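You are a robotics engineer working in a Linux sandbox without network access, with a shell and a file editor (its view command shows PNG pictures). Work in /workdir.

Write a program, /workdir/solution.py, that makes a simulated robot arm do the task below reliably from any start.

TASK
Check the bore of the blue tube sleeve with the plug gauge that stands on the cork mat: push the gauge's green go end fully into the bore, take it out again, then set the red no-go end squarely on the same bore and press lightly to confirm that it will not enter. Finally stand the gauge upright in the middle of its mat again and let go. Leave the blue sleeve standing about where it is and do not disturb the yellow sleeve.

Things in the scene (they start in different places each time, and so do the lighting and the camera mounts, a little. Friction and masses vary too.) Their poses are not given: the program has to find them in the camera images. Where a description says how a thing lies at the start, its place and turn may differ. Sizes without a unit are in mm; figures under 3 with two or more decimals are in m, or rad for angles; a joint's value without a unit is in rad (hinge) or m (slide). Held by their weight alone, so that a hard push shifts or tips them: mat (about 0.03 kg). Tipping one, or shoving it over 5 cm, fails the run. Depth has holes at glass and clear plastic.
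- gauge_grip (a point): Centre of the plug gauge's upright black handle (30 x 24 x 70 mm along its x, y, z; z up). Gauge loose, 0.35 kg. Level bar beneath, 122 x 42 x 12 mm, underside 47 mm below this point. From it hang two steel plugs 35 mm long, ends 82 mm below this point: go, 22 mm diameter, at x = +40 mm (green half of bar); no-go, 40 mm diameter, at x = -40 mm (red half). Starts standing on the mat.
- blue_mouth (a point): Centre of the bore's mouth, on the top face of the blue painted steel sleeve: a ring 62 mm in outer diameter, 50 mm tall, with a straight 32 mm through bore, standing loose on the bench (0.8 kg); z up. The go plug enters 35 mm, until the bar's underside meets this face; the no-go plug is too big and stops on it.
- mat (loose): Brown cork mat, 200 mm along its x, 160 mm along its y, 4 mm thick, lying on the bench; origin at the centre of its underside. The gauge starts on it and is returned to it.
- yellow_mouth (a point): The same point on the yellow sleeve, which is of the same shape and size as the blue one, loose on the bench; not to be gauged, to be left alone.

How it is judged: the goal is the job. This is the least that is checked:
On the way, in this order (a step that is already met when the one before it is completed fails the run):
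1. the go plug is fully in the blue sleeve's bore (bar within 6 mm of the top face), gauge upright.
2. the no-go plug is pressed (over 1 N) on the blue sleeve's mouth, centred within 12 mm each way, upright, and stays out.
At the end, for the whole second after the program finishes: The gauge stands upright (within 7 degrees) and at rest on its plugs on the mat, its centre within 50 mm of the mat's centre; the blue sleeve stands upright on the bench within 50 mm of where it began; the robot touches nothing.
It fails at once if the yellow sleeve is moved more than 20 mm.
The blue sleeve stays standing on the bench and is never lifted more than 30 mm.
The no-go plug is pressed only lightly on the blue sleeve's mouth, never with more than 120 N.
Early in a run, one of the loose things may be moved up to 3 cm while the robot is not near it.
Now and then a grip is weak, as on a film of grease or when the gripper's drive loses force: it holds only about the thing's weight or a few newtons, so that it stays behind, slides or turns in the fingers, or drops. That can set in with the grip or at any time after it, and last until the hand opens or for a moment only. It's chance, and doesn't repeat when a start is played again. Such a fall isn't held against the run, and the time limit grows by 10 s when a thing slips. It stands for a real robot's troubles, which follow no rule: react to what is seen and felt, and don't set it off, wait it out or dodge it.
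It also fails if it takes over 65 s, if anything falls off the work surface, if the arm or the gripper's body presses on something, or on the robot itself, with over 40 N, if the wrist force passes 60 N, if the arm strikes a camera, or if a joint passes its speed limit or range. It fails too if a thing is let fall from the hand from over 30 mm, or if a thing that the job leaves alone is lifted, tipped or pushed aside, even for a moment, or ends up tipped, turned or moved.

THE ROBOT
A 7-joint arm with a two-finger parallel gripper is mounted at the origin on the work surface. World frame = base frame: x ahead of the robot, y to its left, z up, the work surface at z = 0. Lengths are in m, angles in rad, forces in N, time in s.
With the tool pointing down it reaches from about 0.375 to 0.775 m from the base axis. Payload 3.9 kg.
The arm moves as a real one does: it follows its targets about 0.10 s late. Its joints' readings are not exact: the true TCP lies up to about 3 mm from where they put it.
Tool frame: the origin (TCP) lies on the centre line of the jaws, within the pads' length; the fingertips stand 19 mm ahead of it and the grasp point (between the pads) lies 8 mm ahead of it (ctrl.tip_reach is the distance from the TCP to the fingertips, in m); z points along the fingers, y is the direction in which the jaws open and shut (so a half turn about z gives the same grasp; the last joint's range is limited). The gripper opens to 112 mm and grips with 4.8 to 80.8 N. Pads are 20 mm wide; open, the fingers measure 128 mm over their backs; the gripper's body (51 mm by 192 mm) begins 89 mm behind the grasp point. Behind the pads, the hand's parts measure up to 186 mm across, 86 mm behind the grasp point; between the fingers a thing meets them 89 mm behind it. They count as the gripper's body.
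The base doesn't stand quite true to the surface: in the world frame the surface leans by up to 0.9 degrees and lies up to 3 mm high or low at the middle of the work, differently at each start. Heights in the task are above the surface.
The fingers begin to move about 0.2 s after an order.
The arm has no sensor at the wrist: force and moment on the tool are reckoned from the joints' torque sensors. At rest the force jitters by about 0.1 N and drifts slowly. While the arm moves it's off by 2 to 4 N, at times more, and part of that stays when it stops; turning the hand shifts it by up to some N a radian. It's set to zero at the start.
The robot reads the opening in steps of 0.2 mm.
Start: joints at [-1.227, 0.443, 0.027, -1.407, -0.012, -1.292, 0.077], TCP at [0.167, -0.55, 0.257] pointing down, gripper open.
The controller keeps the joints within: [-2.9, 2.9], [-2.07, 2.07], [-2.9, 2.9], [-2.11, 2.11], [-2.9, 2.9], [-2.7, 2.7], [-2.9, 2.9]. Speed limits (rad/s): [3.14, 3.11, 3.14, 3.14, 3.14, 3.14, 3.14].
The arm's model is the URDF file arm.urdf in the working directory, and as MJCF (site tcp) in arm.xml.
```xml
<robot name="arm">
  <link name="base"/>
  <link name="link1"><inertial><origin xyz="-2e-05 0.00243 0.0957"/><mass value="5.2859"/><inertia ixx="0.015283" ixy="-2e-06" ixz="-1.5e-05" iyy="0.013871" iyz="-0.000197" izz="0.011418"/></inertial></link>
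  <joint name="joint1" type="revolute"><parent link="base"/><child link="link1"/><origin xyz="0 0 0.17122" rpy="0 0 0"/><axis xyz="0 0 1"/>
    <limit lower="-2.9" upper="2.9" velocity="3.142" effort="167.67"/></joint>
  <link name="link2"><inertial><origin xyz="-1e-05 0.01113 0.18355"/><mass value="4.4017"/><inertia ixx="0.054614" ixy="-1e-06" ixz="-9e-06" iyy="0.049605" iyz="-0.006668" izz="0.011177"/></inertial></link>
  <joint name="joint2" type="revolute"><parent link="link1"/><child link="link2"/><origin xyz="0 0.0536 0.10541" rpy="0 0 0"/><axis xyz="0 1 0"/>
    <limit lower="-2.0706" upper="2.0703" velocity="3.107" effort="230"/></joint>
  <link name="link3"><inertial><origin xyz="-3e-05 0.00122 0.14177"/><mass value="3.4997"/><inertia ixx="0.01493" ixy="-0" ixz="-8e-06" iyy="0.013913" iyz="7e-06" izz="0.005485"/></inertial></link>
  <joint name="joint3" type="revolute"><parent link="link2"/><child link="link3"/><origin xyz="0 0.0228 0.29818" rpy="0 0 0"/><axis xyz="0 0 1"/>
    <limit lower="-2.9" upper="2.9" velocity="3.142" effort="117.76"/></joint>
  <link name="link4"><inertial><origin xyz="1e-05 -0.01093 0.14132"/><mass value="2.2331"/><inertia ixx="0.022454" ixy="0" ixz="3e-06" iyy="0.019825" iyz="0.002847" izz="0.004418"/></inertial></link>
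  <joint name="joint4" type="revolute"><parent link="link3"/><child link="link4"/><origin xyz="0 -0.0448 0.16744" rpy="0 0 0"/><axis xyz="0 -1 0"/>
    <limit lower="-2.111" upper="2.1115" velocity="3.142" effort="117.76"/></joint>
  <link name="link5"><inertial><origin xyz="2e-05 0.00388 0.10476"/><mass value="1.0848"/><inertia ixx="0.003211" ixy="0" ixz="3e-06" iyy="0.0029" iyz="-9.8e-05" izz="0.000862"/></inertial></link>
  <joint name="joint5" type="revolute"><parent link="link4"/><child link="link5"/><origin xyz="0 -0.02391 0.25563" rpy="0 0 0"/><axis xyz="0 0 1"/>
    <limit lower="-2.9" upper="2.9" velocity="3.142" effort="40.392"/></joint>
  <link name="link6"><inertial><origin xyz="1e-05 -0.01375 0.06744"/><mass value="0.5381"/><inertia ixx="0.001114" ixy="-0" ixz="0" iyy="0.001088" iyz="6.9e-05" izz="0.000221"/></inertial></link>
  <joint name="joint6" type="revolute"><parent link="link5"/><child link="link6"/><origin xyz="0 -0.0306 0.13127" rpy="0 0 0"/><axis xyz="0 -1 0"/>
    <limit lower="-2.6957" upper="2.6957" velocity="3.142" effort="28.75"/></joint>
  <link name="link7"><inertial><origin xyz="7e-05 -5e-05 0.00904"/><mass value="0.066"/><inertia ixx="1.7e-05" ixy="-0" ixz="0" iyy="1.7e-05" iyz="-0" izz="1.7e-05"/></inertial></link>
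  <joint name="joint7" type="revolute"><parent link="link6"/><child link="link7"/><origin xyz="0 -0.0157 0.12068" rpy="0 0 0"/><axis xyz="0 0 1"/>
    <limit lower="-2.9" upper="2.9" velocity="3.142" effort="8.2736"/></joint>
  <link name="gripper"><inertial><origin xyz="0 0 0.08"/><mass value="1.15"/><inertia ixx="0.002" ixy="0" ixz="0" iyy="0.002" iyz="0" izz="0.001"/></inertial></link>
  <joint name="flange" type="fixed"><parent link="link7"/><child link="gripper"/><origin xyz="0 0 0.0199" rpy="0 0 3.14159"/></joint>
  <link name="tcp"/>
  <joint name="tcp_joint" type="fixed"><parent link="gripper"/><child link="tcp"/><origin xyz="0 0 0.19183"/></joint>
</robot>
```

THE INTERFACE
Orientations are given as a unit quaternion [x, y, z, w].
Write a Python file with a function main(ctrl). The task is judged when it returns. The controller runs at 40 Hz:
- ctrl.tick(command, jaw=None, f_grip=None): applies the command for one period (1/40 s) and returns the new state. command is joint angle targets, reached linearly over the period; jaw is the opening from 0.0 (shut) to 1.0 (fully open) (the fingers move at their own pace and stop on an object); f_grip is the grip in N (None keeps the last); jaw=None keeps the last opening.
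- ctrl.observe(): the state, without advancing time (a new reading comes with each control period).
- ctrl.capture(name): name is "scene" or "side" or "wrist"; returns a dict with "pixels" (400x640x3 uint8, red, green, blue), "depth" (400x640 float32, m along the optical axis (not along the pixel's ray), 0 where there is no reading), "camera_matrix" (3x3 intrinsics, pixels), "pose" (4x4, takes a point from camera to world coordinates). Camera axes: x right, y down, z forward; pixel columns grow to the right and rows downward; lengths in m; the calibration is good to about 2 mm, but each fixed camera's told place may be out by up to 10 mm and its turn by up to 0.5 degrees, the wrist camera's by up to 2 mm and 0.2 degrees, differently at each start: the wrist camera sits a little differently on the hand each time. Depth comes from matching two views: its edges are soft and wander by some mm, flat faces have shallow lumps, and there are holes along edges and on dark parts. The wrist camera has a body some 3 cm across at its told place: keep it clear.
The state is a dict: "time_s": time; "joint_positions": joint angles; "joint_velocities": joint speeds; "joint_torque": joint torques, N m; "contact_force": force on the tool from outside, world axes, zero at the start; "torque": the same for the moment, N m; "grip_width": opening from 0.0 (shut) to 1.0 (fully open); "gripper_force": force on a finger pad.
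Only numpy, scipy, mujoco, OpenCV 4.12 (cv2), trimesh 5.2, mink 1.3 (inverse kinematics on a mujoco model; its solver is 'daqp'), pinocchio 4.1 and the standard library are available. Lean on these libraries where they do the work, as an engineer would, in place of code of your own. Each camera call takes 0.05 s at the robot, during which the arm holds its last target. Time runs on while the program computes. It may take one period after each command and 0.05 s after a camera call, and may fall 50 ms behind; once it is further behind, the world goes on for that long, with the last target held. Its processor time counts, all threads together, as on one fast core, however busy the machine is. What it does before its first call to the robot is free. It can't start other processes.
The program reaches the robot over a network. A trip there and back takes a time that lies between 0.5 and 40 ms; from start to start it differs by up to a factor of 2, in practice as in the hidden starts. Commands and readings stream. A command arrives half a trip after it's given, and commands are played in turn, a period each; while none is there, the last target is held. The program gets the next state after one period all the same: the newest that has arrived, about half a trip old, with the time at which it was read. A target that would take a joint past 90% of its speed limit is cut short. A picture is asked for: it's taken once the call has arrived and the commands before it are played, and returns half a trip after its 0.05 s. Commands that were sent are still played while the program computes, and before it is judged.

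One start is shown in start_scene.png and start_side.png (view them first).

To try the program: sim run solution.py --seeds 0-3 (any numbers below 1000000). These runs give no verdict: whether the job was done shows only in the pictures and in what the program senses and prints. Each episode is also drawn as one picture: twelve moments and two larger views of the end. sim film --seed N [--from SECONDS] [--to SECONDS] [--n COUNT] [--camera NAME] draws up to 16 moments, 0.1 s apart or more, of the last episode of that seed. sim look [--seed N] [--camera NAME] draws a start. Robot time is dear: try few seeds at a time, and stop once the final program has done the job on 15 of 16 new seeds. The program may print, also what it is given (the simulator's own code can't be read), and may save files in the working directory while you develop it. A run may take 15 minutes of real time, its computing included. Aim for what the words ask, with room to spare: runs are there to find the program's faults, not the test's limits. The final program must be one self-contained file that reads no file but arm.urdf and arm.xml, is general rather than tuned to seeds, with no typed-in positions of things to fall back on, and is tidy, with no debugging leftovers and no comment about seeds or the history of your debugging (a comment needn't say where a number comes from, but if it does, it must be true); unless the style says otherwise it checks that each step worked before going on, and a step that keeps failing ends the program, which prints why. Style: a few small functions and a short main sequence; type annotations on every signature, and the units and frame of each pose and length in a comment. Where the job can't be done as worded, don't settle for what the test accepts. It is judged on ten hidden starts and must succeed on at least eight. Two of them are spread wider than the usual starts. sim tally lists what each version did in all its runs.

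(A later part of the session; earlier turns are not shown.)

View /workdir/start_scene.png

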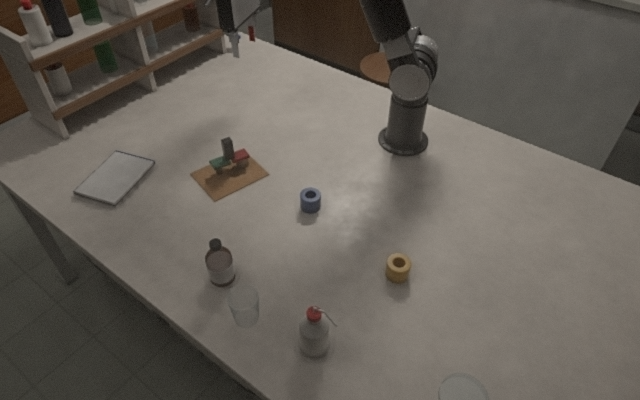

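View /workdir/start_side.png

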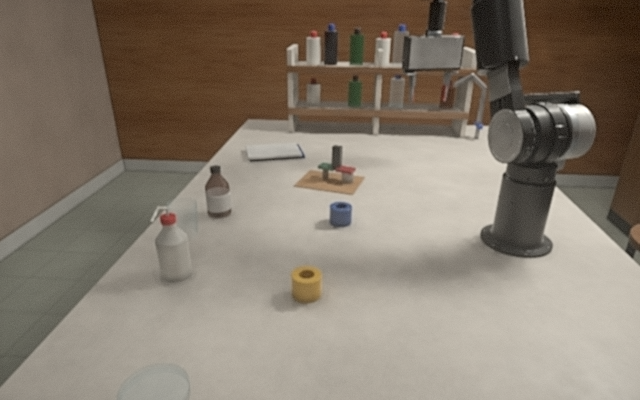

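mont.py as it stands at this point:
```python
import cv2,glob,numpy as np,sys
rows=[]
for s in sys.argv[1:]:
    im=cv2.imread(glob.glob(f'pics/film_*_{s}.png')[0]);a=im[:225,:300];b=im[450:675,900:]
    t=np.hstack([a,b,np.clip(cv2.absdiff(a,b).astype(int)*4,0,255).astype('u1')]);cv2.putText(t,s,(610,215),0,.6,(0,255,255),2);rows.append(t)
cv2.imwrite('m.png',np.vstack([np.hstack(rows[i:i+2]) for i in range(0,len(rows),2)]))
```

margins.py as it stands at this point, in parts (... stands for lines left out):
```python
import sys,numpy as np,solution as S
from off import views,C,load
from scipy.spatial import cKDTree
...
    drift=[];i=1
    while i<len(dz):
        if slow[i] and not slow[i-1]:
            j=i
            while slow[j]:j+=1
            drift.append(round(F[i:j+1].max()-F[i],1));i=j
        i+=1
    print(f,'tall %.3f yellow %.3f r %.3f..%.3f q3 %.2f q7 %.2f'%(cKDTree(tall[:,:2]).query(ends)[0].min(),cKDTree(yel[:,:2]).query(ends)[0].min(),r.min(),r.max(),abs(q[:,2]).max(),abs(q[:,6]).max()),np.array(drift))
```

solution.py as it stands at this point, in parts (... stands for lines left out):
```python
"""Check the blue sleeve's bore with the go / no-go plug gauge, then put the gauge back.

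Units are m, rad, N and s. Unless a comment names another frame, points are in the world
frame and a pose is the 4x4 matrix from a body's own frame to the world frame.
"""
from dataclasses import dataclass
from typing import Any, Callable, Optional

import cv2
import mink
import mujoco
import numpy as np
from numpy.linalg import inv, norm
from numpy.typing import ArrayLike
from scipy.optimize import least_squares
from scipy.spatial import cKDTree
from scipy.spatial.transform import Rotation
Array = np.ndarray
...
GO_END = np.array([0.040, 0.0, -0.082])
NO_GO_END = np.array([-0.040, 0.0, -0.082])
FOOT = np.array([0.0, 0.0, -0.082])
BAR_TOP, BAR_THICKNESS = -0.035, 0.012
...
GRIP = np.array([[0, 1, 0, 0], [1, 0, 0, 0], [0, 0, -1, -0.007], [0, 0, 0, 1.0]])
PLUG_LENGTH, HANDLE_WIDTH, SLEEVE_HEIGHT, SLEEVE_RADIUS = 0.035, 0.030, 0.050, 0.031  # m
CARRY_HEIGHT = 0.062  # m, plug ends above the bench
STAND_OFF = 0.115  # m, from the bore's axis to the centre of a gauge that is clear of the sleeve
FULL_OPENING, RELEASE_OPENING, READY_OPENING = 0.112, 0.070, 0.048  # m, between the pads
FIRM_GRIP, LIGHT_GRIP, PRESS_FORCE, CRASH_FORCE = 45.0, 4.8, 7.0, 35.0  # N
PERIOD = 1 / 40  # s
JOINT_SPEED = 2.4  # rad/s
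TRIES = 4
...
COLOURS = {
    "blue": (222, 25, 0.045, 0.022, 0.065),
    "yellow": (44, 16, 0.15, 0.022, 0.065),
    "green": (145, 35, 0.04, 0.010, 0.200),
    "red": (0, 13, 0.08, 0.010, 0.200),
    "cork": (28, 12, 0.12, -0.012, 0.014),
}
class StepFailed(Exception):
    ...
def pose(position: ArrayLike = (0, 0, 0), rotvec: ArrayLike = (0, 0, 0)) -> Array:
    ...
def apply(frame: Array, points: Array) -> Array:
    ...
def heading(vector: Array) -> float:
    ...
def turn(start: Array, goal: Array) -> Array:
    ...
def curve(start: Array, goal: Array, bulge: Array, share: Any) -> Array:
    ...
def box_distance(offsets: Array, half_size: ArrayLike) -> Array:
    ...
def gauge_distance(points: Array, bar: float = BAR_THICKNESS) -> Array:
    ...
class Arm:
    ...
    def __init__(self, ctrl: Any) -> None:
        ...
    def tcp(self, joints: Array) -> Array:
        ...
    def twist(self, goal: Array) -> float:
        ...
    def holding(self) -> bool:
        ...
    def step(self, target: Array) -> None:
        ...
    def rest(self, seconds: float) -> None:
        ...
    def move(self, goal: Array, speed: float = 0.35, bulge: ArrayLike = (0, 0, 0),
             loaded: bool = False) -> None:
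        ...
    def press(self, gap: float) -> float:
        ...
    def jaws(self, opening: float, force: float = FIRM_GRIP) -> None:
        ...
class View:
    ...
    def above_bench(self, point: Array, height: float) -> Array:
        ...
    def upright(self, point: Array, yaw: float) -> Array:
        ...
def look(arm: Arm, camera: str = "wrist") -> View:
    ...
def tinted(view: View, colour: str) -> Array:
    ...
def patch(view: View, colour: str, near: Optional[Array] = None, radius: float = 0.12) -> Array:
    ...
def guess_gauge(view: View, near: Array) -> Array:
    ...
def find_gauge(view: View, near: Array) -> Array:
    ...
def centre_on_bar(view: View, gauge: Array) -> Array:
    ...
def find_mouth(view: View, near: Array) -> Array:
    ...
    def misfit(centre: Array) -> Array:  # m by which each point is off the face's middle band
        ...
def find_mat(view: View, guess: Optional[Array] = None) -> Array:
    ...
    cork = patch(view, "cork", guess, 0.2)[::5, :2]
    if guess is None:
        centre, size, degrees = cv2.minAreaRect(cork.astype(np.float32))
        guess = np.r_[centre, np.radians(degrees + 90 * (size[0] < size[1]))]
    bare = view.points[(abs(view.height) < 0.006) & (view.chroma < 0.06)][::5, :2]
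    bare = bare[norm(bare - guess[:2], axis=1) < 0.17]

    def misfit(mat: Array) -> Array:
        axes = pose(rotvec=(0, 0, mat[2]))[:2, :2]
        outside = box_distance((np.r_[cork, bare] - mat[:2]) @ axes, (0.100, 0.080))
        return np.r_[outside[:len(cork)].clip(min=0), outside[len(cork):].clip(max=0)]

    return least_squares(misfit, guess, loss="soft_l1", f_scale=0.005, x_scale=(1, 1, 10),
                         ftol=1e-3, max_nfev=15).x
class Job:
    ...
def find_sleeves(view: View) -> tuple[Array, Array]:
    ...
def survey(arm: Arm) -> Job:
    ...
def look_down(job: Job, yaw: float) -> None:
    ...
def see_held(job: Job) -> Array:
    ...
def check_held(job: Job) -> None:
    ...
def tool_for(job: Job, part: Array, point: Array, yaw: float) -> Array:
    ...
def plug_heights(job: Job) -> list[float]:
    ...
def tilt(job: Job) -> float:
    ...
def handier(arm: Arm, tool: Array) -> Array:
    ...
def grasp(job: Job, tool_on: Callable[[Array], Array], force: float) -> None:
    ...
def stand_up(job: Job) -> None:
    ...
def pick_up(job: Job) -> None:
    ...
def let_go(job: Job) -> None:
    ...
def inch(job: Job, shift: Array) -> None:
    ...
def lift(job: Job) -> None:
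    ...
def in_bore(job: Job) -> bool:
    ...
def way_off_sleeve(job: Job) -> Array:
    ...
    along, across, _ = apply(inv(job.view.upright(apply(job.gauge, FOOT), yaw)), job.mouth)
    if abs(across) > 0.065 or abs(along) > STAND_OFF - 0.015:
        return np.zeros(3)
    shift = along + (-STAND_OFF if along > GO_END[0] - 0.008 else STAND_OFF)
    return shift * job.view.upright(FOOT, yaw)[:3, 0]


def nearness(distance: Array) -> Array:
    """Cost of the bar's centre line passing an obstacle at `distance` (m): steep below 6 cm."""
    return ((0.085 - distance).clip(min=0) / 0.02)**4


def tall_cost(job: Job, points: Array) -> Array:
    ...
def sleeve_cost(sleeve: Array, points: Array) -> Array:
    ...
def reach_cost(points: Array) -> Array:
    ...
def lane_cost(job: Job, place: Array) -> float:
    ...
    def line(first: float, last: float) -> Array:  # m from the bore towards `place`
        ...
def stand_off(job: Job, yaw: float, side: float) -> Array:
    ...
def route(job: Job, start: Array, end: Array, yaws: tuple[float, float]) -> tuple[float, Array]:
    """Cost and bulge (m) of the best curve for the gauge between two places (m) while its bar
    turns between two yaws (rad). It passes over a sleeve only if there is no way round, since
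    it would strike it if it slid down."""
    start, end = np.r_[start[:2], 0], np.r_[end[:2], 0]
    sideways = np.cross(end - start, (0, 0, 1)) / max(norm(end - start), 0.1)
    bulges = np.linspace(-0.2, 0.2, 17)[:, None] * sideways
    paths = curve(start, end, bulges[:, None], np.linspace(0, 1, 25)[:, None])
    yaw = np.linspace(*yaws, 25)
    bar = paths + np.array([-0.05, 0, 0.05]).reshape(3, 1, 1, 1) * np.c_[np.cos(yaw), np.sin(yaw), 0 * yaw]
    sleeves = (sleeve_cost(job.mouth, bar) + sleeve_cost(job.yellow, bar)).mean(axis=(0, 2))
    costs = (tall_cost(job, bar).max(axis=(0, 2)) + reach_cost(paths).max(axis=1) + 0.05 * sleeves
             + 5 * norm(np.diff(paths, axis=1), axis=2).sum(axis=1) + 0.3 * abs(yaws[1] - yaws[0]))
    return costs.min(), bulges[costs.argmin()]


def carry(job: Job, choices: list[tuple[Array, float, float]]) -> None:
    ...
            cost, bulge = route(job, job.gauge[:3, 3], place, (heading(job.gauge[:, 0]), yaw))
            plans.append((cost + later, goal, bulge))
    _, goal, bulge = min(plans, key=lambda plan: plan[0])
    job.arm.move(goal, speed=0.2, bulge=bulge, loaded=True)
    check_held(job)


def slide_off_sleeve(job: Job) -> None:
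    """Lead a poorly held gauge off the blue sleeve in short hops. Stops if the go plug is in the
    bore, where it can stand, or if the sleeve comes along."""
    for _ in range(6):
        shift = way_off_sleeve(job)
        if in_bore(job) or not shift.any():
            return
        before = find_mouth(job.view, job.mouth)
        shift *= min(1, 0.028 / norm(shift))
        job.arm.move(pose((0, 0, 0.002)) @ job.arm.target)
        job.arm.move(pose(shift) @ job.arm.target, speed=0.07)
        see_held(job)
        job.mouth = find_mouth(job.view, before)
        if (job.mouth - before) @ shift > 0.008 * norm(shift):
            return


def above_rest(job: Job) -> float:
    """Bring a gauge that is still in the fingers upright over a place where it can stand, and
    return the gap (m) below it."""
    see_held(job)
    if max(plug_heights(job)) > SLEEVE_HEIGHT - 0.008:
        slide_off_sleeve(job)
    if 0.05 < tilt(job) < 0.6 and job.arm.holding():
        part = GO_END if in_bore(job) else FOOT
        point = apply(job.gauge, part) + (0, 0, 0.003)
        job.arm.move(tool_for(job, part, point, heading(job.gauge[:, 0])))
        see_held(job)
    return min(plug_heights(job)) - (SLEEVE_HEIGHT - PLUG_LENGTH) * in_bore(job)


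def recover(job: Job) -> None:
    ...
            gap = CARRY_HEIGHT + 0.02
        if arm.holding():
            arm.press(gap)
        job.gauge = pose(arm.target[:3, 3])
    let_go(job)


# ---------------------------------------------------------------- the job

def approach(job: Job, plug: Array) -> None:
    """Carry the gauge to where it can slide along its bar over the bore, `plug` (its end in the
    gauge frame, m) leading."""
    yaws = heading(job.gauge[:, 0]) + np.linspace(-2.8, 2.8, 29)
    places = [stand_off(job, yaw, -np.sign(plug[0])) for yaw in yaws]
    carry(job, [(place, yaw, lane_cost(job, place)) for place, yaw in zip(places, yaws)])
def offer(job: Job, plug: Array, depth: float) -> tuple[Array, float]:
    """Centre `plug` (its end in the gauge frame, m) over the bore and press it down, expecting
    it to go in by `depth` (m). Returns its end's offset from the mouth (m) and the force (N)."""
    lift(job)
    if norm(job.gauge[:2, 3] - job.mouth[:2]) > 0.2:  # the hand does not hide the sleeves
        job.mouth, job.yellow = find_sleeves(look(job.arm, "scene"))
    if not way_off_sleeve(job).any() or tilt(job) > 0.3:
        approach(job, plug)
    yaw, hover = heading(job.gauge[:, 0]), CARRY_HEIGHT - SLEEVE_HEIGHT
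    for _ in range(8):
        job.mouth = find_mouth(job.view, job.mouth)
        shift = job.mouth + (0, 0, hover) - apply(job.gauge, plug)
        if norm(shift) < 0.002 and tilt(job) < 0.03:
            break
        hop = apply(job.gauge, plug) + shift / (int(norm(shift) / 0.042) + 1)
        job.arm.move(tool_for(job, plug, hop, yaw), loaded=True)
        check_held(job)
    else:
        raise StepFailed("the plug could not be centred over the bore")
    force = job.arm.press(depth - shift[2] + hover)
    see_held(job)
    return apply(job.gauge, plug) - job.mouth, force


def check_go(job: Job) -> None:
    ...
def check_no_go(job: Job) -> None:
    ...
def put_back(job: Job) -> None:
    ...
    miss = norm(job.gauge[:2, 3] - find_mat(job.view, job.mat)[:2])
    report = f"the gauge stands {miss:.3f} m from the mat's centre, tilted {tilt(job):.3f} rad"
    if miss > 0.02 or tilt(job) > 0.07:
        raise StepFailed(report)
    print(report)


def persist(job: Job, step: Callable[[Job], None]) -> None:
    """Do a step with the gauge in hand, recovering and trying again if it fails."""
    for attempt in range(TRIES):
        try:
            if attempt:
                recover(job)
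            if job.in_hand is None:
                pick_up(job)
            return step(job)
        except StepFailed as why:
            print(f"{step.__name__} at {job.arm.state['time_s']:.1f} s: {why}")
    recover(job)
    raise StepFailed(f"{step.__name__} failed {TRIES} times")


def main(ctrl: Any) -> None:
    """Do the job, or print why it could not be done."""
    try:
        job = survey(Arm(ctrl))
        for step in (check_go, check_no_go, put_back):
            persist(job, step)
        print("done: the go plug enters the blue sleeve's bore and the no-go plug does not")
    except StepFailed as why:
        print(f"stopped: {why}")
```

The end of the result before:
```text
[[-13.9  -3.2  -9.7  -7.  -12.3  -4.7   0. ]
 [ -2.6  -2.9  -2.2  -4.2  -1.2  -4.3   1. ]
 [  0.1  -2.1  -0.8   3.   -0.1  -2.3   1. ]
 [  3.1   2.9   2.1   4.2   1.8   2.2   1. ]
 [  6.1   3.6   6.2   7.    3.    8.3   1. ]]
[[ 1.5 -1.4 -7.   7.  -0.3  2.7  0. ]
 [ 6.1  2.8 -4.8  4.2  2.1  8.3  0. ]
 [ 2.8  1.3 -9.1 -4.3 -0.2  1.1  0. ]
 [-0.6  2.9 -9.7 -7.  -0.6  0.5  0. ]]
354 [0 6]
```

```bash
cd /workdir; python - <<'E'
s=open('solution.py').read()
def rep(a,b):
    global s
    assert s.count(a)==1,a
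    s=s.replace(a,b)
rep('''    if max(plug_heights(job)) > SLEEVE_HEIGHT - 0.008:
        slide_off_sleeve(job)
    if 0.05 < tilt(job) < 0.6 and job.arm.holding():
        part = GO_END if in_bore(job) else FOOT
        point = apply(job.gauge, part) + (0, 0, 0.003)
        job.arm.move(tool_for(job, part, point, heading(job.gauge[:, 0])))
        see_held(job)
''','''    if 0.08 < tilt(job) < 0.5:
        higher = (GO_END, NO_GO_END)[np.argmax(plug_heights(job))]
        point = apply(job.gauge, higher) + (0, 0, 0.003)
        job.arm.move(tool_for(job, higher, point, heading(job.gauge[:, 0])))
        see_held(job)
    if max(plug_heights(job)) > SLEEVE_HEIGHT - 0.008:
        slide_off_sleeve(job)
''')
rep('''def persist(''','''def check_sleeves(job: Job, start: tuple[Array, Array]) -> None:
    """See that the blue and the yellow sleeve still stand about where they did at `start` (m)."""
    blue, yellow = norm(np.subtract(find_sleeves(look(job.arm, "scene")), start)[:, :2], axis=1)
    report = f"since the start the blue sleeve has moved {blue:.3f} m and the yellow {yellow:.3f} m"
    if max(blue, yellow) > 0.04:
        raise StepFailed(report)
    print(report)


def persist(''')
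rep('''        for step in (check_go, check_no_go, put_back):
            persist(job, step)
''','''        sleeves = job.mouth, job.yellow
        for step in (check_go, check_no_go, put_back):
            persist(job, step)
        check_sleeves(job, sleeves)
''')
rep('''    bar = paths + np.array([-0.05, 0, 0.05]).reshape(3, 1, 1, 1) * np.c_[np.cos(yaw), np.sin(yaw), 0 * yaw]
''','''    half_bar = 0.05 * np.c_[np.cos(yaw), np.sin(yaw), np.zeros(25)]
    bar = np.array([paths - half_bar, paths, paths + half_bar])
''')
open('solution.py','w').write(s)
E
awk 'length>100' solution.py; echo '{}' > inj.json; sim run dev.py --seeds 106,113,114;  echo '{"fn":"press","n":2,"delay":0.3}' > inj.json; sim run dev.py --seeds 104
```

```text
seed 106: ran (31.89 s, 2.18 s of it while the program computed)
  peaks (forces smoothed over 0.04 s; joint_speed as a share of its limit): {'wrist_N': 11.38, 'joint_speed': 0.58}
  printed:
       > pick_up 2.1 [ 0.519 -0.151  0.083] tilt 0.01
    the go plug went in 0.0348 m with 12 N
    the no-go plug stopped 0.0002 m above the mouth with 15 N
       > let_go 27.9 [ 0.533 -0.159  0.114] tilt 0.00
    the gauge stands 0.001 m from the mat's centre, tilted 0.004 rad
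    since the start the blue sleeve has moved 0.003 m and the yellow 0.002 m
    done: the go plug enters the blue sleeve's bore and the no-go plug does not
    data/r_2262041
seed 113: ran (29.97 s, 2.17 s of it while the program computed)
  peaks (forces smoothed over 0.04 s; joint_speed as a share of its limit): {'wrist_N': 8.74, 'joint_speed': 0.57}
  printed:
       > pick_up 2.1 [ 0.566 -0.15   0.087] tilt 0.01
    the go plug went in 0.0348 m with 13 N
    the no-go plug stopped -0.0001 m above the mouth with 12 N
       > let_go 26.0 [ 0.588 -0.19   0.117] tilt 0.00
    the gauge stands 0.001 m from the mat's centre, tilted 0.003 rad
    since the start the blue sleeve has moved 0.005 m and the yellow 0.002 m
    done: the go plug enters the blue sleeve's bore and the no-go plug does not
    data/r_2261983
seed 114: ran (29.3 s, 2.08 s of it while the program computed)
  peaks (forces smoothed over 0.04 s; joint_speed as a share of its limit): {'wrist_N': 11.38, 'joint_speed': 0.33}
  printed:
       > pick_up 1.9 [ 0.582 -0.385  0.087] tilt 0.00
    the go plug went in 0.0352 m with 15 N
    the no-go plug stopped -0.0003 m above the mouth with 15 N
       > let_go 25.4 [ 0.539 -0.377  0.118] tilt 0.00
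    the gauge stands 0.001 m from the mat's centre, tilted 0.008 rad
    since the start the blue sleeve has moved 0.001 m and the yellow 0.000 m
    done: the go plug enters the blue sleeve's bore and the no-go plug does not
    data/r_2261970
seed 106 drawn, picture: /workdir/pics/film_41_106.png
seed 113 drawn, picture: /workdir/pics/film_41_113.png
seed 114 drawn, picture: /workdir/pics/film_41_114.png
3 run
seed 104: ran (46.08 s, 3.46 s of it while the program computed)
  peaks (forces smoothed over 0.04 s; joint_speed as a share of its limit): {'wrist_N': 11.17, 'joint_speed': 0.59}
  printed:
       > pick_up 2.1 [ 0.614 -0.22   0.083] tilt 0.00
    the go plug went in 0.0351 m with 13 N
    ** loosened at 18.39
    check_no_go at 20.0 s: the no-go plug stopped -0.0001 m above the mouth with 5 N, which is not a square press on it
       > above_rest 20.2 [0.659 0.16  0.131] tilt 0.01
       > let_go 24.3 [0.701 0.101 0.121] tilt 0.02
       > pick_up 26.4 [0.701 0.103 0.081] tilt 0.01
    the no-go plug stopped -0.0001 m above the mouth with 14 N
       > let_go 42.1 [ 0.606 -0.214  0.113] tilt 0.00
    the gauge stands 0.002 m from the mat's centre, tilted 0.010 rad
    since the start the blue sleeve has moved 0.001 m and the yellow 0.003 m
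    done: the go plug enters the blue sleeve's bore and the no-go plug does not
    data/r_2265413
seed 104 drawn, picture: /workdir/pics/film_42_104.png
1 run
```

```bash
cd /workdir; cat > diff.py <<'E'
import cv2,glob,numpy as np,sys,os
rows=[]
for s in sys.argv[1:]:
    im=cv2.imread(max(glob.glob(f'pics/film_*_{s}.png'),key=os.path.getmtime));a=im[60:225,30:270];b=im[510:675,930:1170]
    hp=lambda x:x.astype('f4')/cv2.GaussianBlur(x.astype('f4'),(0,0),4)
    t=np.hstack([a,b,np.clip(abs(hp(a)-hp(b))*700,0,255).astype('u1')]);t=cv2.resize(t,None,fx=1.35,fy=1.35);cv2.putText(t,s,(660,215),0,.6,(0,255,255),2);rows.append(t)
cv2.imwrite('m.png',np.vstack([np.hstack(rows[i:i+2]) for i in range(0,len(rows),2)]))
E
python diff.py 106 113 114 104; sed -i 's/    mat=S.find_mat(v);far.*/    mat=S.find_mat(v);far=np.linalg.norm(v.points[:,:2]-mat[:2],axis=1)>.13/; s/cKDTree(tall\[:,:2\])/cKDTree(np.r_[tall[:,:2],v.glass])/' margins.py; python margins.py data/r_226*
```

View /workdir/m.png

```text
data/r_2261970 tall 0.051 yellow 0.220 r 0.566..0.699 q3 0.03 q7 0.35 [1.7 0.  2.1]
data/r_2261983 tall 0.153 yellow 0.185 r 0.559..0.619 q3 0.03 q7 1.19 [2.4 0.5 0.  1.3]
data/r_2262041 tall 0.031 yellow 0.011 r 0.527..0.707 q3 0.03 q7 0.85 [2.4 0.  0. ]
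data/r_2265413 tall 0.057 yellow 0.022 r 0.594..0.710 q3 0.03 q7 0.93 [0.7 1.8 0.1 0.  1.9]
```

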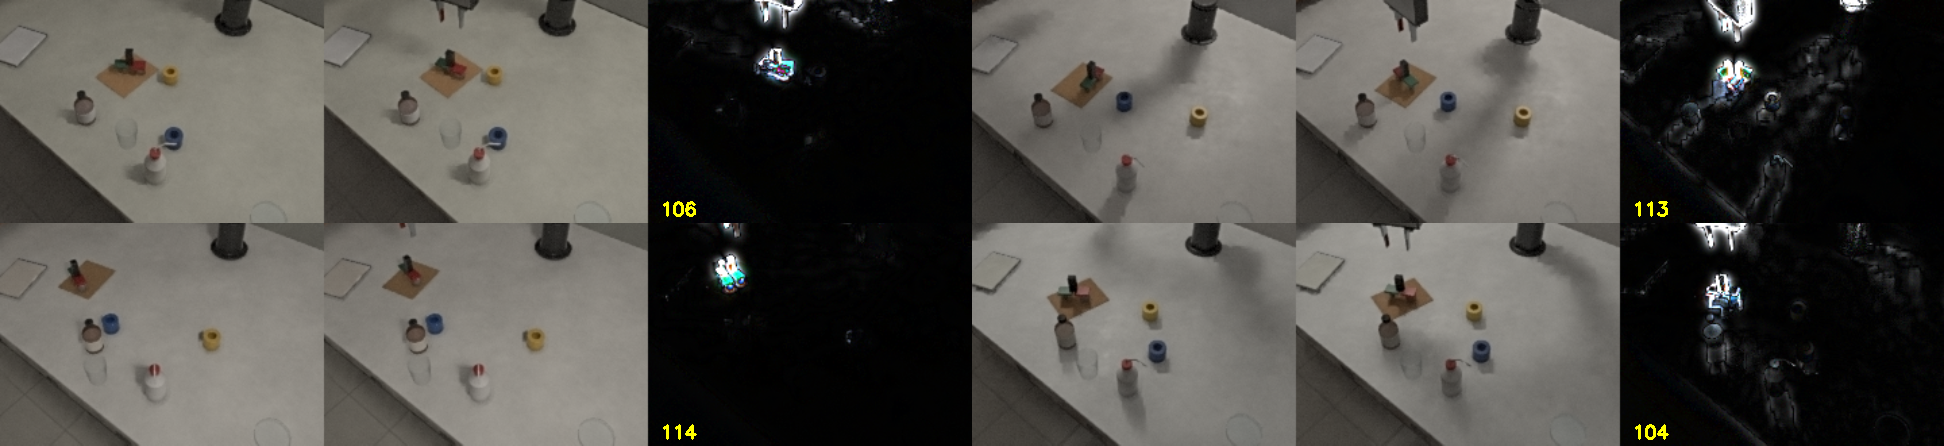

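```bash
cd /workdir; python - <<'E'
s=open('solution.py').read()
def rep(a,b):
    global s
    assert s.count(a)==1,a
    s=s.replace(a,b)
rep('''    if norm(job.gauge[:2, 3] - job.mouth[:2]) > 0.2:  # the hand does not hide the sleeves
        job.mouth, job.yellow = find_sleeves(look(job.arm, "scene"))
''','''    if norm(job.gauge[:2, 3] - job.mouth[:2]) > 0.2:
        with suppress(StepFailed):  # if the hand hides a sleeve, the earlier sighting stands
            job.mouth, job.yellow = find_sleeves(look(job.arm, "scene"))
''')
rep("from dataclasses","from contextlib import suppress\nfrom dataclasses")
rep("# ---------------------------------------------------------------- the job\n","# ---------------------------------------------------------------- the steps\n")
rep("def nearness(","# ---------------------------------------------------------------- choosing a way\n\ndef nearness(")
rep("def slide_off_sleeve(","# ---------------------------------------------------------------- recovery\n\ndef slide_off_sleeve(")
rep('''    def misfit(mat: Array) -> Array:
''','''    def misfit(mat: Array) -> Array:  # m by which each point is on the wrong side of the outline
''')
open('solution.py','w').write(s)
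E
sed -n '1,60p;595,800p' solution.py; wc -l solution.py; sim run solution.py --seeds 200-203
```

```text
"""Check the blue sleeve's bore with the go / no-go plug gauge, then put the gauge back.

Units are m, rad, N and s. Unless a comment names another frame, points are in the world
frame and a pose is the 4x4 matrix from a body's own frame to the world frame.
"""
from contextlib import suppress
from dataclasses import dataclass
from typing import Any, Callable, Optional

import cv2
import mink
import mujoco
import numpy as np
from numpy.linalg import inv, norm
from numpy.typing import ArrayLike
from scipy.optimize import least_squares
from scipy.spatial import cKDTree
from scipy.spatial.transform import Rotation

Array = np.ndarray

# Gauge frame, m: origin at the handle's centre, x towards the go plug, z up.
GO_END = np.array([0.040, 0.0, -0.082])
NO_GO_END = np.array([-0.040, 0.0, -0.082])
FOOT = np.array([0.0, 0.0, -0.082])
BAR_TOP, BAR_THICKNESS = -0.035, 0.012
# Pose of the tool in the gauge frame, m: low on the handle, jaws closing along the bar,
# so that the pads take the moment of a press on either plug.
GRIP = np.array([[0, 1, 0, 0], [1, 0, 0, 0], [0, 0, -1, -0.007], [0, 0, 0, 1.0]])

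PLUG_LENGTH, HANDLE_WIDTH, SLEEVE_HEIGHT, SLEEVE_RADIUS = 0.035, 0.030, 0.050, 0.031  # m
CARRY_HEIGHT = 0.062  # m, plug ends above the bench
STAND_OFF = 0.115  # m, from the bore's axis to the centre of a gauge that is clear of the sleeve
FULL_OPENING, RELEASE_OPENING, READY_OPENING = 0.112, 0.070, 0.048  # m, between the pads
FIRM_GRIP, LIGHT_GRIP, PRESS_FORCE, CRASH_FORCE = 45.0, 4.8, 7.0, 35.0  # N
PERIOD = 1 / 40  # s
JOINT_SPEED = 2.4  # rad/s
TRIES = 4

# Hue and its tolerance (degrees), least chroma (the bench's brightness is 1), and the
# lowest and highest place above the bench (m).
COLOURS = {
    "blue": (222, 25, 0.045, 0.022, 0.065),
    "yellow": (44, 16, 0.15, 0.022, 0.065),
    "green": (145, 35, 0.04, 0.010, 0.200),
    "red": (0, 13, 0.08, 0.010, 0.200),
    "cork": (28, 12, 0.12, -0.012, 0.014),
}


class StepFailed(Exception):
    """A check did not pass; the message says which."""


# ---------------------------------------------------------------- geometry

def pose(position: ArrayLike = (0, 0, 0), rotvec: ArrayLike = (0, 0, 0)) -> Array:
    """Pose from a position (m) and a rotation vector (rad)."""
    result = np.eye(4)
    result[:3, :3], result[:3, 3] = Rotation.from_rotvec(rotvec).as_matrix(), position
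# ---------------------------------------------------------------- recovery

def slide_off_sleeve(job: Job) -> None:
    """Lead a poorly held gauge off the blue sleeve in short hops. Stops if the go plug is in the
    bore, where it can stand, or if the sleeve comes along."""
    for _ in range(6):
        shift = way_off_sleeve(job)
        if in_bore(job) or not shift.any():
            return
        before = find_mouth(job.view, job.mouth)
        shift *= min(1, 0.028 / norm(shift))
        job.arm.move(pose((0, 0, 0.002)) @ job.arm.target)
        job.arm.move(pose(shift) @ job.arm.target, speed=0.07)
        see_held(job)
        job.mouth = find_mouth(job.view, before)
        if (job.mouth - before) @ shift > 0.008 * norm(shift):
            return


def above_rest(job: Job) -> float:
    """Bring a gauge that is still in the fingers upright over a place where it can stand, and
    return the gap (m) below it."""
    see_held(job)
    if 0.08 < tilt(job) < 0.5:
        higher = (GO_END, NO_GO_END)[np.argmax(plug_heights(job))]
        point = apply(job.gauge, higher) + (0, 0, 0.003)
        job.arm.move(tool_for(job, higher, point, heading(job.gauge[:, 0])))
        see_held(job)
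    if max(plug_heights(job)) > SLEEVE_HEIGHT - 0.008:
        slide_off_sleeve(job)
    return min(plug_heights(job)) - (SLEEVE_HEIGHT - PLUG_LENGTH) * in_bore(job)


def recover(job: Job) -> None:
    """After a failed step, set the gauge down if it is still held, let go and find it again."""
    arm = job.arm
    if job.in_hand is not None:
        try:
            gap = above_rest(job) if arm.holding() else 0.0
        except StepFailed as why:
            print(f"setting the gauge down by feel: {why}")
            gap = CARRY_HEIGHT + 0.02
        if arm.holding():
            arm.press(gap)
        job.gauge = pose(arm.target[:3, 3])
    let_go(job)


# ---------------------------------------------------------------- the steps

def approach(job: Job, plug: Array) -> None:
    """Carry the gauge to where it can slide along its bar over the bore, `plug` (its end in the
    gauge frame, m) leading."""
    yaws = heading(job.gauge[:, 0]) + np.linspace(-2.8, 2.8, 29)
    places = [stand_off(job, yaw, -np.sign(plug[0])) for yaw in yaws]
    carry(job, [(place, yaw, lane_cost(job, place)) for place, yaw in zip(places, yaws)])


def offer(job: Job, plug: Array, depth: float) -> tuple[Array, float]:
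    """Centre `plug` (its end in the gauge frame, m) over the bore and press it down, expecting
    it to go in by `depth` (m). Returns its end's offset from the mouth (m) and the force (N)."""
    lift(job)
    if norm(job.gauge[:2, 3] - job.mouth[:2]) > 0.2:
        with suppress(StepFailed):  # if the hand hides a sleeve, the earlier sighting stands
            job.mouth, job.yellow = find_sleeves(look(job.arm, "scene"))
    if not way_off_sleeve(job).any() or tilt(job) > 0.3:
        approach(job, plug)
    yaw, hover = heading(job.gauge[:, 0]), CARRY_HEIGHT - SLEEVE_HEIGHT
    for _ in range(8):
        job.mouth = find_mouth(job.view, job.mouth)
        shift = job.mouth + (0, 0, hover) - apply(job.gauge, plug)
        if norm(shift) < 0.002 and tilt(job) < 0.03:
            break
        hop = apply(job.gauge, plug) + shift / (int(norm(shift) / 0.042) + 1)
        job.arm.move(tool_for(job, plug, hop, yaw), loaded=True)
        check_held(job)
    else:
        raise StepFailed("the plug could not be centred over the bore")
    force = job.arm.press(depth - shift[2] + hover)
    see_held(job)
    return apply(job.gauge, plug) - job.mouth, force


def check_go(job: Job) -> None:
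    """Push the go plug into the bore until the bar meets the sleeve."""
    offset, force = offer(job, GO_END, PLUG_LENGTH)
    report = f"the go plug went in {-offset[2]:.4f} m with {force:.0f} N"
    if abs(offset[2] + PLUG_LENGTH) > 0.0025 or norm(offset[:2]) > 0.008 or tilt(job) > 0.06:
        raise StepFailed(f"{report}, and is not seated")
    print(report)


def check_no_go(job: Job) -> None:
    """Press the no-go plug lightly on the mouth and see that it stays out."""
    offset, force = offer(job, NO_GO_END, 0.0)
    report = f"the no-go plug stopped {offset[2]:.4f} m above the mouth with {force:.0f} N"
    if abs(offset[2]) > 0.003 or norm(offset[:2]) > 0.006 or tilt(job) > 0.06 or force < 5:
        raise StepFailed(f"{report}, which is not a square press on it")
    print(report)


def put_back(job: Job) -> None:
    """Stand the gauge in the middle of its mat, let go and see that it stands there."""
    lift(job)
    now = heading(job.gauge[:, 0])
    if way_off_sleeve(job).any():
        place = min((stand_off(job, now, side) for side in (-1, 1)),
                    key=lambda p: lane_cost(job, p) + route(job, p, job.mat, (now, now))[0])
        inch(job, job.view.above_bench(place, CARRY_HEIGHT) - apply(job.gauge, FOOT))
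    now = heading(job.gauge[:, 0])
    carry(job, [(job.mat, now + change, 0.0) for change in np.linspace(-2.4, 2.4, 9)])
    job.mat = find_mat(job.view, job.mat)
    low = job.view.above_bench(job.mat, 0.035)
    job.arm.move(tool_for(job, FOOT, low, heading(job.gauge[:, 0])), loaded=True)
    check_held(job)
    job.arm.press(min(plug_heights(job)) - 0.004)
    let_go(job)
    miss = norm(job.gauge[:2, 3] - find_mat(job.view, job.mat)[:2])
    report = f"the gauge stands {miss:.3f} m from the mat's centre, tilted {tilt(job):.3f} rad"
    if miss > 0.02 or tilt(job) > 0.07:
        raise StepFailed(report)
    print(report)


def check_sleeves(job: Job, start: tuple[Array, Array]) -> None:
    """See that the blue and the yellow sleeve still stand about where they did at `start` (m)."""
    blue, yellow = norm(np.subtract(find_sleeves(look(job.arm, "scene")), start)[:, :2], axis=1)
    report = f"since the start the blue sleeve has moved {blue:.3f} m and the yellow {yellow:.3f} m"
    if max(blue, yellow) > 0.04:
        raise StepFailed(report)
    print(report)


def persist(job: Job, step: Callable[[Job], None]) -> None:
    """Do a step with the gauge in hand, recovering and trying again if it fails."""
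    for attempt in range(TRIES):
        try:
            if attempt:
                recover(job)
            if job.in_hand is None:
                pick_up(job)
            return step(job)
        except StepFailed as why:
            print(f"{step.__name__} at {job.arm.state['time_s']:.1f} s: {why}")
    recover(job)
    raise StepFailed(f"{step.__name__} failed {TRIES} times")


def main(ctrl: Any) -> None:
    """Do the job, or print why it could not be done."""
    try:
        job = survey(Arm(ctrl))
        sleeves = job.mouth, job.yellow
        for step in (check_go, check_no_go, put_back):
            persist(job, step)
        check_sleeves(job, sleeves)
        print("done: the go plug enters the blue sleeve's bore and the no-go plug does not")
    except StepFailed as why:
        print(f"stopped: {why}")
753 solution.py
seed 200: ran (31.92 s, 2.1 s of it while the program computed)
  peaks (forces smoothed over 0.04 s; joint_speed as a share of its limit): {'wrist_N': 11.83, 'joint_speed': 0.41}
  printed:
    the go plug went in 0.0351 m with 14 N
    the no-go plug stopped -0.0002 m above the mouth with 13 N
    the gauge stands 0.002 m from the mat's centre, tilted 0.005 rad
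    since the start the blue sleeve has moved 0.003 m and the yellow 0.001 m
    done: the go plug enters the blue sleeve's bore and the no-go plug does not
seed 201: ran (29.49 s, 2.34 s of it while the program computed)
  peaks (forces smoothed over 0.04 s; joint_speed as a share of its limit): {'wrist_N': 15.55, 'joint_speed': 0.4}
  printed:
    the go plug went in 0.0343 m with 13 N
    the no-go plug stopped 0.0004 m above the mouth with 13 N
    the gauge stands 0.001 m from the mat's centre, tilted 0.002 rad
    since the start the blue sleeve has moved 0.001 m and the yellow 0.001 m
    done: the go plug enters the blue sleeve's bore and the no-go plug does not
seed 202: ran (31.18 s, 2.2 s of it while the program computed)
  peaks (forces smoothed over 0.04 s; joint_speed as a share of its limit): {'wrist_N': 9.28, 'joint_speed': 0.54}
  printed:
    the go plug went in 0.0348 m with 11 N
    the no-go plug stopped 0.0000 m above the mouth with 12 N
    the gauge stands 0.001 m from the mat's centre, tilted 0.009 rad
    since the start the blue sleeve has moved 0.003 m and the yellow 0.001 m
    done: the go plug enters the blue sleeve's bore and the no-go plug does not
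seed 203: ran (31.29 s, 2.37 s of it while the program computed)
  peaks (forces smoothed over 0.04 s; joint_speed as a share of its limit): {'wrist_N': 9.51, 'joint_speed': 0.56}
  printed:
    the go plug went in 0.0351 m with 14 N
    the no-go plug stopped -0.0002 m above the mouth with 11 N
    the gauge stands 0.001 m from the mat's centre, tilted 0.005 rad
    since the start the blue sleeve has moved 0.000 m and the yellow 0.002 m
    done: the go plug enters the blue sleeve's bore and the no-go plug does not
seed 200 drawn, picture: /workdir/pics/film_46_200.png
seed 201 drawn, picture: /workdir/pics/film_46_201.png
seed 202 drawn, picture: /workdir/pics/film_46_202.png
seed 203 drawn, picture: /workdir/pics/film_46_203.png
4 run
```

```bash
cd /workdir; for r in 204-207 208-211; do sim run solution.py --seeds $r | grep -v drawn; done
```

```text
seed 204: ran (31.16 s, 2.28 s of it while the program computed)
  peaks (forces smoothed over 0.04 s; joint_speed as a share of its limit): {'wrist_N': 11.04, 'joint_speed': 0.6}
  printed:
    the go plug went in 0.0350 m with 11 N
    the no-go plug stopped -0.0002 m above the mouth with 14 N
    the gauge stands 0.001 m from the mat's centre, tilted 0.002 rad
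    since the start the blue sleeve has moved 0.002 m and the yellow 0.001 m
    done: the go plug enters the blue sleeve's bore and the no-go plug does not
seed 205: ran (30.17 s, 2.07 s of it while the program computed)
  peaks (forces smoothed over 0.04 s; joint_speed as a share of its limit): {'wrist_N': 22.33, 'joint_speed': 0.58}
  printed:
    the go plug went in 0.0346 m with 19 N
    the no-go plug stopped 0.0004 m above the mouth with 22 N
    the gauge stands 0.001 m from the mat's centre, tilted 0.002 rad
    since the start the blue sleeve has moved 0.003 m and the yellow 0.001 m
    done: the go plug enters the blue sleeve's bore and the no-go plug does not
seed 206: ran (30.78 s, 2.13 s of it while the program computed)
  peaks (forces smoothed over 0.04 s; joint_speed as a share of its limit): {'wrist_N': 11.11, 'joint_speed': 0.58}
  printed:
    the go plug went in 0.0347 m with 12 N
    the no-go plug stopped 0.0001 m above the mouth with 15 N
    the gauge stands 0.001 m from the mat's centre, tilted 0.010 rad
    since the start the blue sleeve has moved 0.003 m and the yellow 0.002 m
    done: the go plug enters the blue sleeve's bore and the no-go plug does not
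seed 207: ran (29.62 s, 2.22 s of it while the program computed)
  peaks (forces smoothed over 0.04 s; joint_speed as a share of its limit): {'wrist_N': 8.94, 'joint_speed': 0.42}
  printed:
    the go plug went in 0.0345 m with 13 N
    the no-go plug stopped 0.0002 m above the mouth with 11 N
    the gauge stands 0.001 m from the mat's centre, tilted 0.001 rad
    since the start the blue sleeve has moved 0.010 m and the yellow 0.003 m
    done: the go plug enters the blue sleeve's bore and the no-go plug does not
4 run
seed 208: ran (32.37 s, 2.38 s of it while the program computed)
  peaks (forces smoothed over 0.04 s; joint_speed as a share of its limit): {'wrist_N': 8.96, 'joint_speed': 0.7}
  printed:
    the go plug went in 0.0347 m with 12 N
    the no-go plug stopped 0.0002 m above the mouth with 13 N
    the gauge stands 0.001 m from the mat's centre, tilted 0.010 rad
    since the start the blue sleeve has moved 0.001 m and the yellow 0.002 m
    done: the go plug enters the blue sleeve's bore and the no-go plug does not
seed 209: ran (31.72 s, 2.27 s of it while the program computed)
  peaks (forces smoothed over 0.04 s; joint_speed as a share of its limit): {'wrist_N': 10.73, 'joint_speed': 0.46}
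  printed:
    the go plug went in 0.0349 m with 12 N
    the no-go plug stopped -0.0002 m above the mouth with 9 N
    the gauge stands 0.001 m from the mat's centre, tilted 0.004 rad
    since the start the blue sleeve has moved 0.004 m and the yellow 0.001 m
    done: the go plug enters the blue sleeve's bore and the no-go plug does not
seed 210: ran (32.04 s, 2.11 s of it while the program computed)
  peaks (forces smoothed over 0.04 s; joint_speed as a share of its limit): {'wrist_N': 10.13, 'joint_speed': 0.56}
  printed:
    the go plug went in 0.0351 m with 11 N
    the no-go plug stopped -0.0003 m above the mouth with 12 N
    the gauge stands 0.001 m from the mat's centre, tilted 0.006 rad
    since the start the blue sleeve has moved 0.002 m and the yellow 0.003 m
    done: the go plug enters the blue sleeve's bore and the no-go plug does not
seed 211: ran (30.42 s, 2.19 s of it while the program computed)
  peaks (forces smoothed over 0.04 s; joint_speed as a share of its limit): {'wrist_N': 8.92, 'joint_speed': 0.74}
  printed:
    the go plug went in 0.0350 m with 13 N
    the no-go plug stopped -0.0000 m above the mouth with 12 N
    the gauge stands 0.001 m from the mat's centre, tilted 0.004 rad
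    since the start the blue sleeve has moved 0.002 m and the yellow 0.001 m
    done: the go plug enters the blue sleeve's bore and the no-go plug does not
4 run
```

```bash
cd /workdir; sim run solution.py --seeds 212-215 | grep -v drawn; python diff.py $(seq 200 215); sim tally solution.py
```

View /workdir/m.png

```text
seed 212: ran (29.82 s, 2.24 s of it while the program computed)
  peaks (forces smoothed over 0.04 s; joint_speed as a share of its limit): {'wrist_N': 13.68, 'joint_speed': 0.36}
  printed:
    the go plug went in 0.0346 m with 16 N
    the no-go plug stopped 0.0000 m above the mouth with 15 N
    the gauge stands 0.001 m from the mat's centre, tilted 0.004 rad
    since the start the blue sleeve has moved 0.004 m and the yellow 0.002 m
    done: the go plug enters the blue sleeve's bore and the no-go plug does not
seed 213: ran (44.23 s, 2.92 s of it while the program computed)
  peaks (forces smoothed over 0.04 s; joint_speed as a share of its limit): {'wrist_N': 9.27, 'joint_speed': 0.67}
  printed:
    the go plug went in 0.0352 m with 6 N
    check_no_go at 14.9 s: the gauge slid 0.004 m and turned 0.02 rad in the hand
    the no-go plug stopped -0.0003 m above the mouth with 12 N
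    the gauge stands 0.001 m from the mat's centre, tilted 0.012 rad
    since the start the blue sleeve has moved 0.002 m and the yellow 0.001 m
    done: the go plug enters the blue sleeve's bore and the no-go plug does not
seed 214: ran (30.16 s, 2.12 s of it while the program computed)
  peaks (forces smoothed over 0.04 s; joint_speed as a share of its limit): {'wrist_N': 9.32, 'joint_speed': 0.58}
  printed:
    the go plug went in 0.0348 m with 14 N
    the no-go plug stopped -0.0002 m above the mouth with 12 N
    the gauge stands 0.000 m from the mat's centre, tilted 0.008 rad
    since the start the blue sleeve has moved 0.001 m and the yellow 0.002 m
    done: the go plug enters the blue sleeve's bore and the no-go plug does not
seed 215: ran (34.78 s, 2.52 s of it while the program computed)
  peaks (forces smoothed over 0.04 s; joint_speed as a share of its limit): {'wrist_N': 10.01, 'joint_speed': 0.43}
  printed:
    the go plug went in 0.0351 m with 12 N
    the no-go plug stopped -0.0004 m above the mouth with 13 N
    the gauge stands 0.002 m from the mat's centre, tilted 0.016 rad
    since the start the blue sleeve has moved 0.003 m and the yellow 0.002 m
    done: the go plug enters the blue sleeve's bore and the no-go plug does not
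4 run
version 1, probe0.py: 1 runs, on seeds 1; peak wrist force 0 N, highest fall 0 mm, largest shift of a thing to be left alone 0 mm
version 2, probe1.py: 2 runs, on seeds 1-2; peak wrist force 1 N, highest fall 0 mm, largest shift of a thing to be left alone 0 mm
version 3, dev.py: 6 runs, on seeds 2,6,10-13; peak wrist force 14 N, highest fall 0 mm, largest shift of a thing to be left alone 0 mm
version 4, dev.py: 2 runs, on seeds 11-12; peak wrist force 12 N, highest fall 44 mm, largest shift of a thing to be left alone 1 mm
version 5, dev.py: 11 runs, on seeds 12,14-18,104,106,113-114; peak wrist force 79 N, highest fall 31 mm, largest shift of a thing to be left alone 128 mm
version 6, solution.py: 16 runs, on seeds 100-115; peak wrist force 39 N, highest fall 3 mm, largest shift of a thing to be left alone 129 mm
version 7, probe2.py: 4 runs, on seeds 102,104,106,114; peak wrist force 0 N, highest fall 0 mm, largest shift of a thing to be left alone 0 mm
version 8, solution.py as it stands: 16 runs, on seeds 200-215; peak wrist force 22 N, highest fall 0 mm, largest shift of a thing to be left alone 1 mm
```

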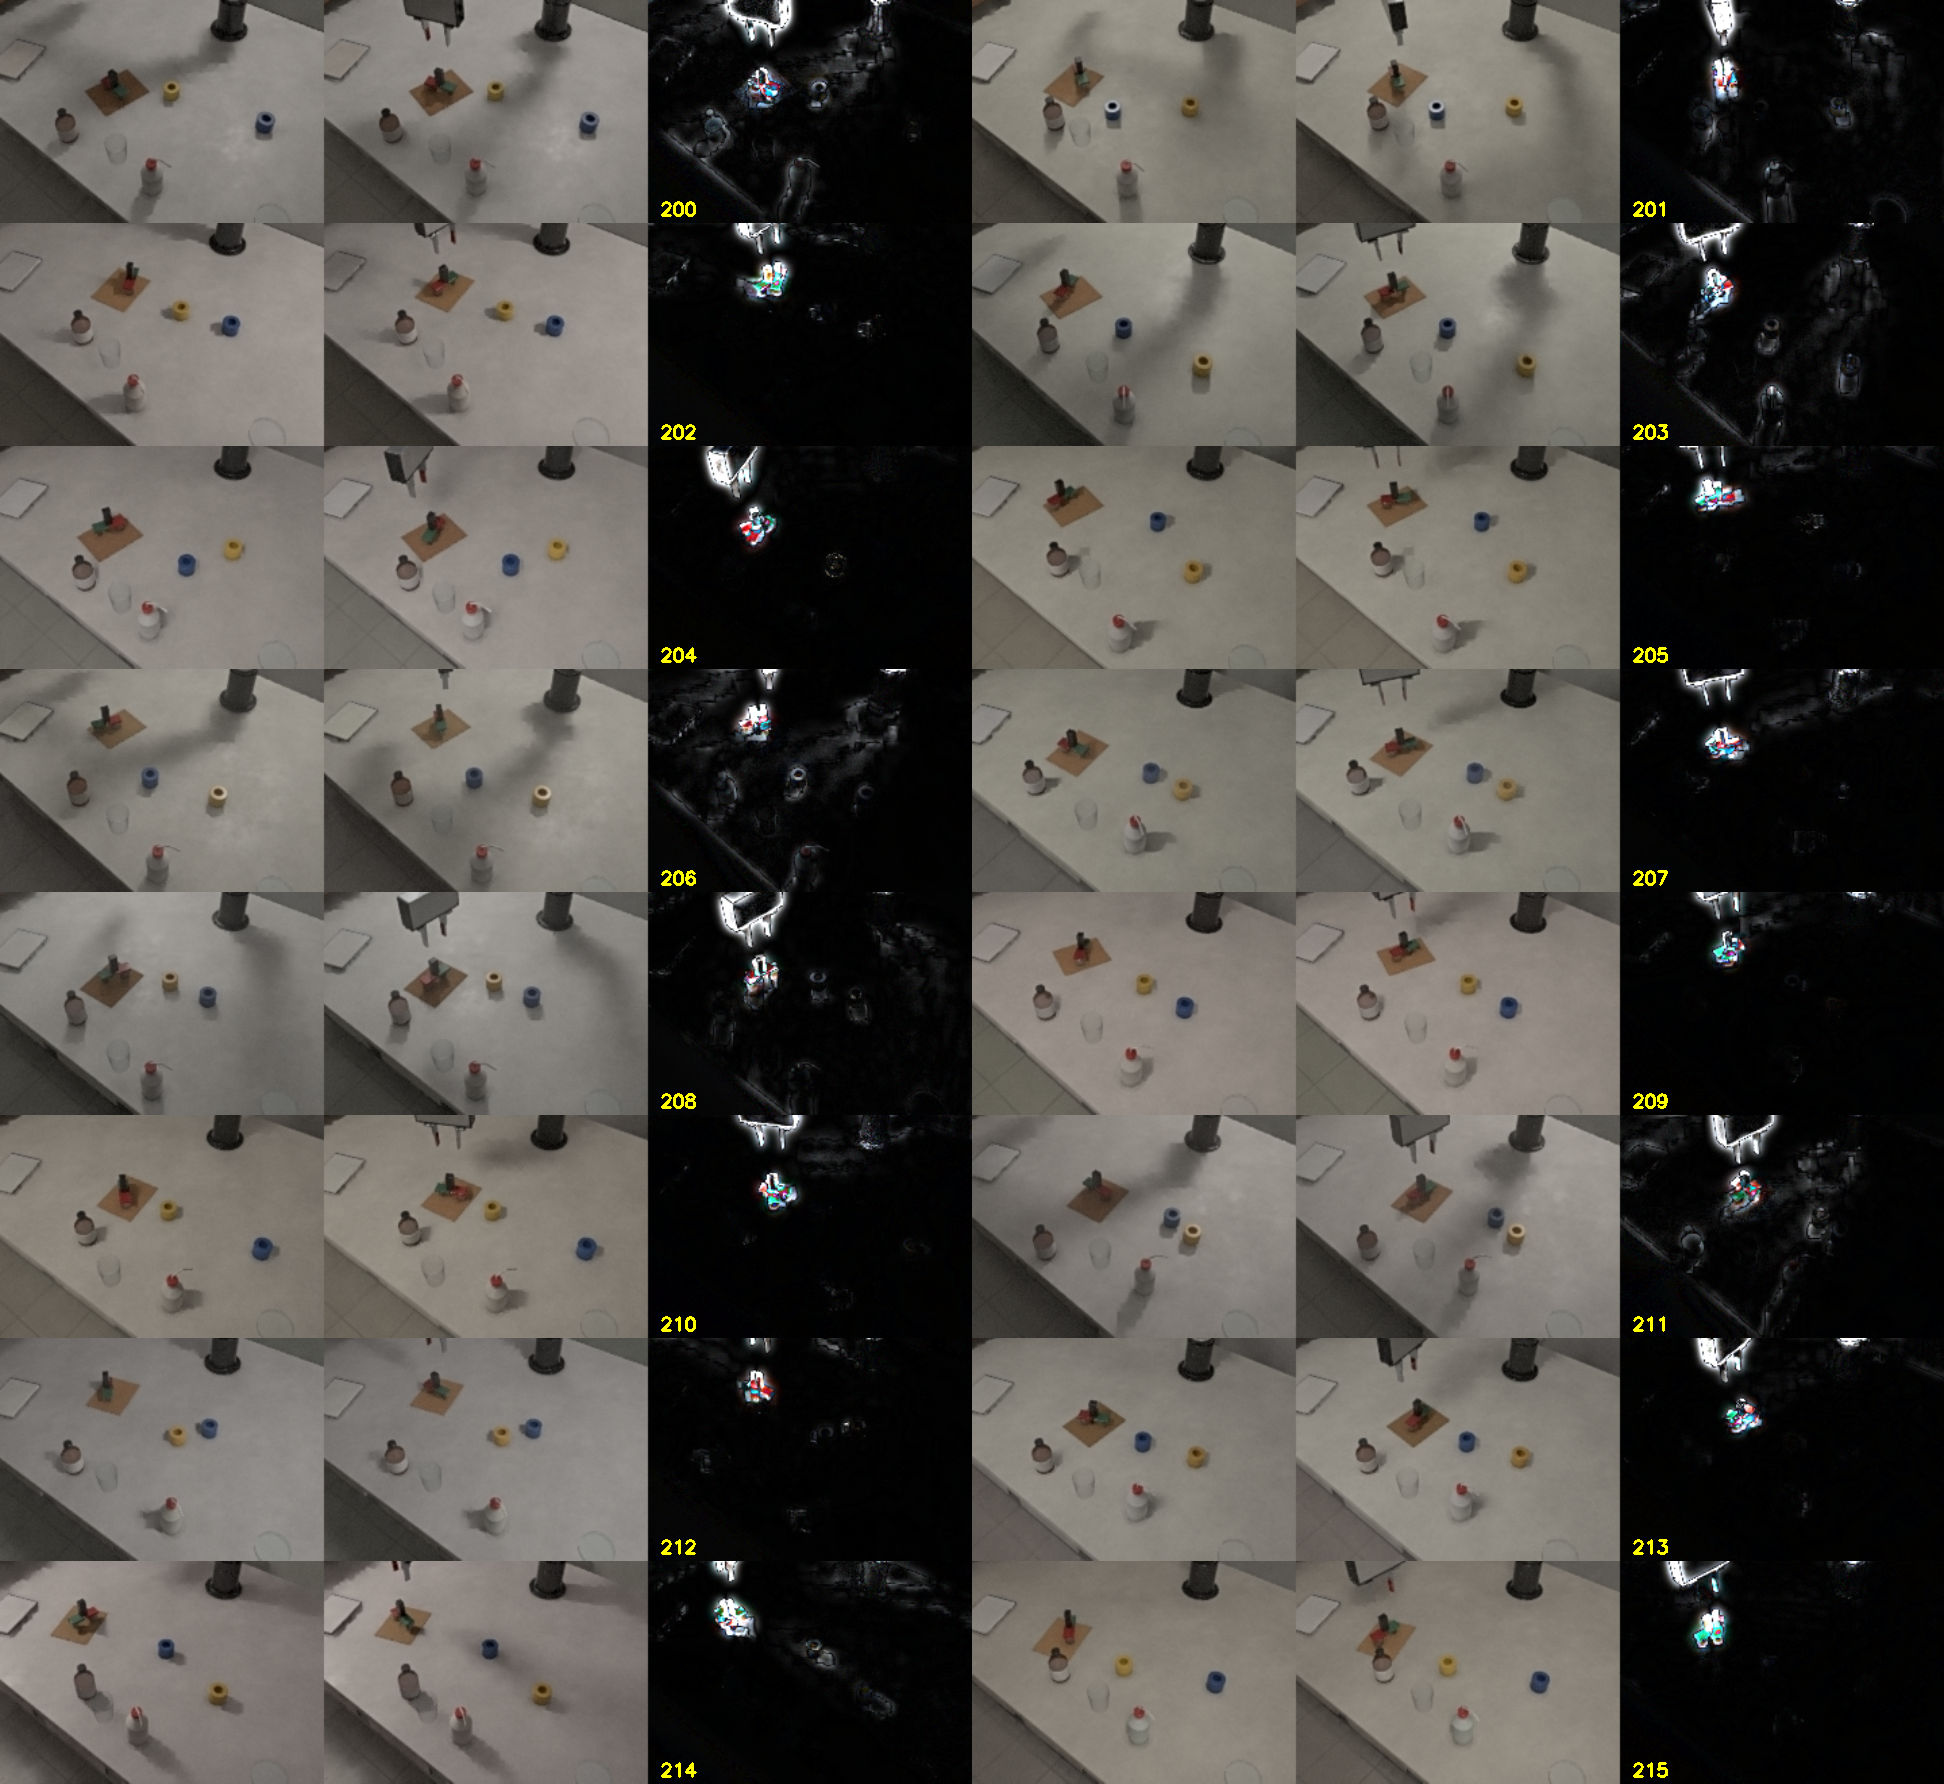

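```bash
cd /workdir; rm -rf data __pycache__ a.py basin.py dev.py diff.py gs.py inj.json m.png margins.py mont.py off.py old1.py plan.py probe?.py reach.py salvage.py v.py; ls; sim tally solution.py | tail -1
```

```text
arm.urdf
arm.xml
pics
solution.py
start_scene.png
start_side.png
version 8, solution.py as it stands: 16 runs, on seeds 200-215; peak wrist force 22 N, highest fall 0 mm, largest shift of a thing to be left alone 1 mm
```

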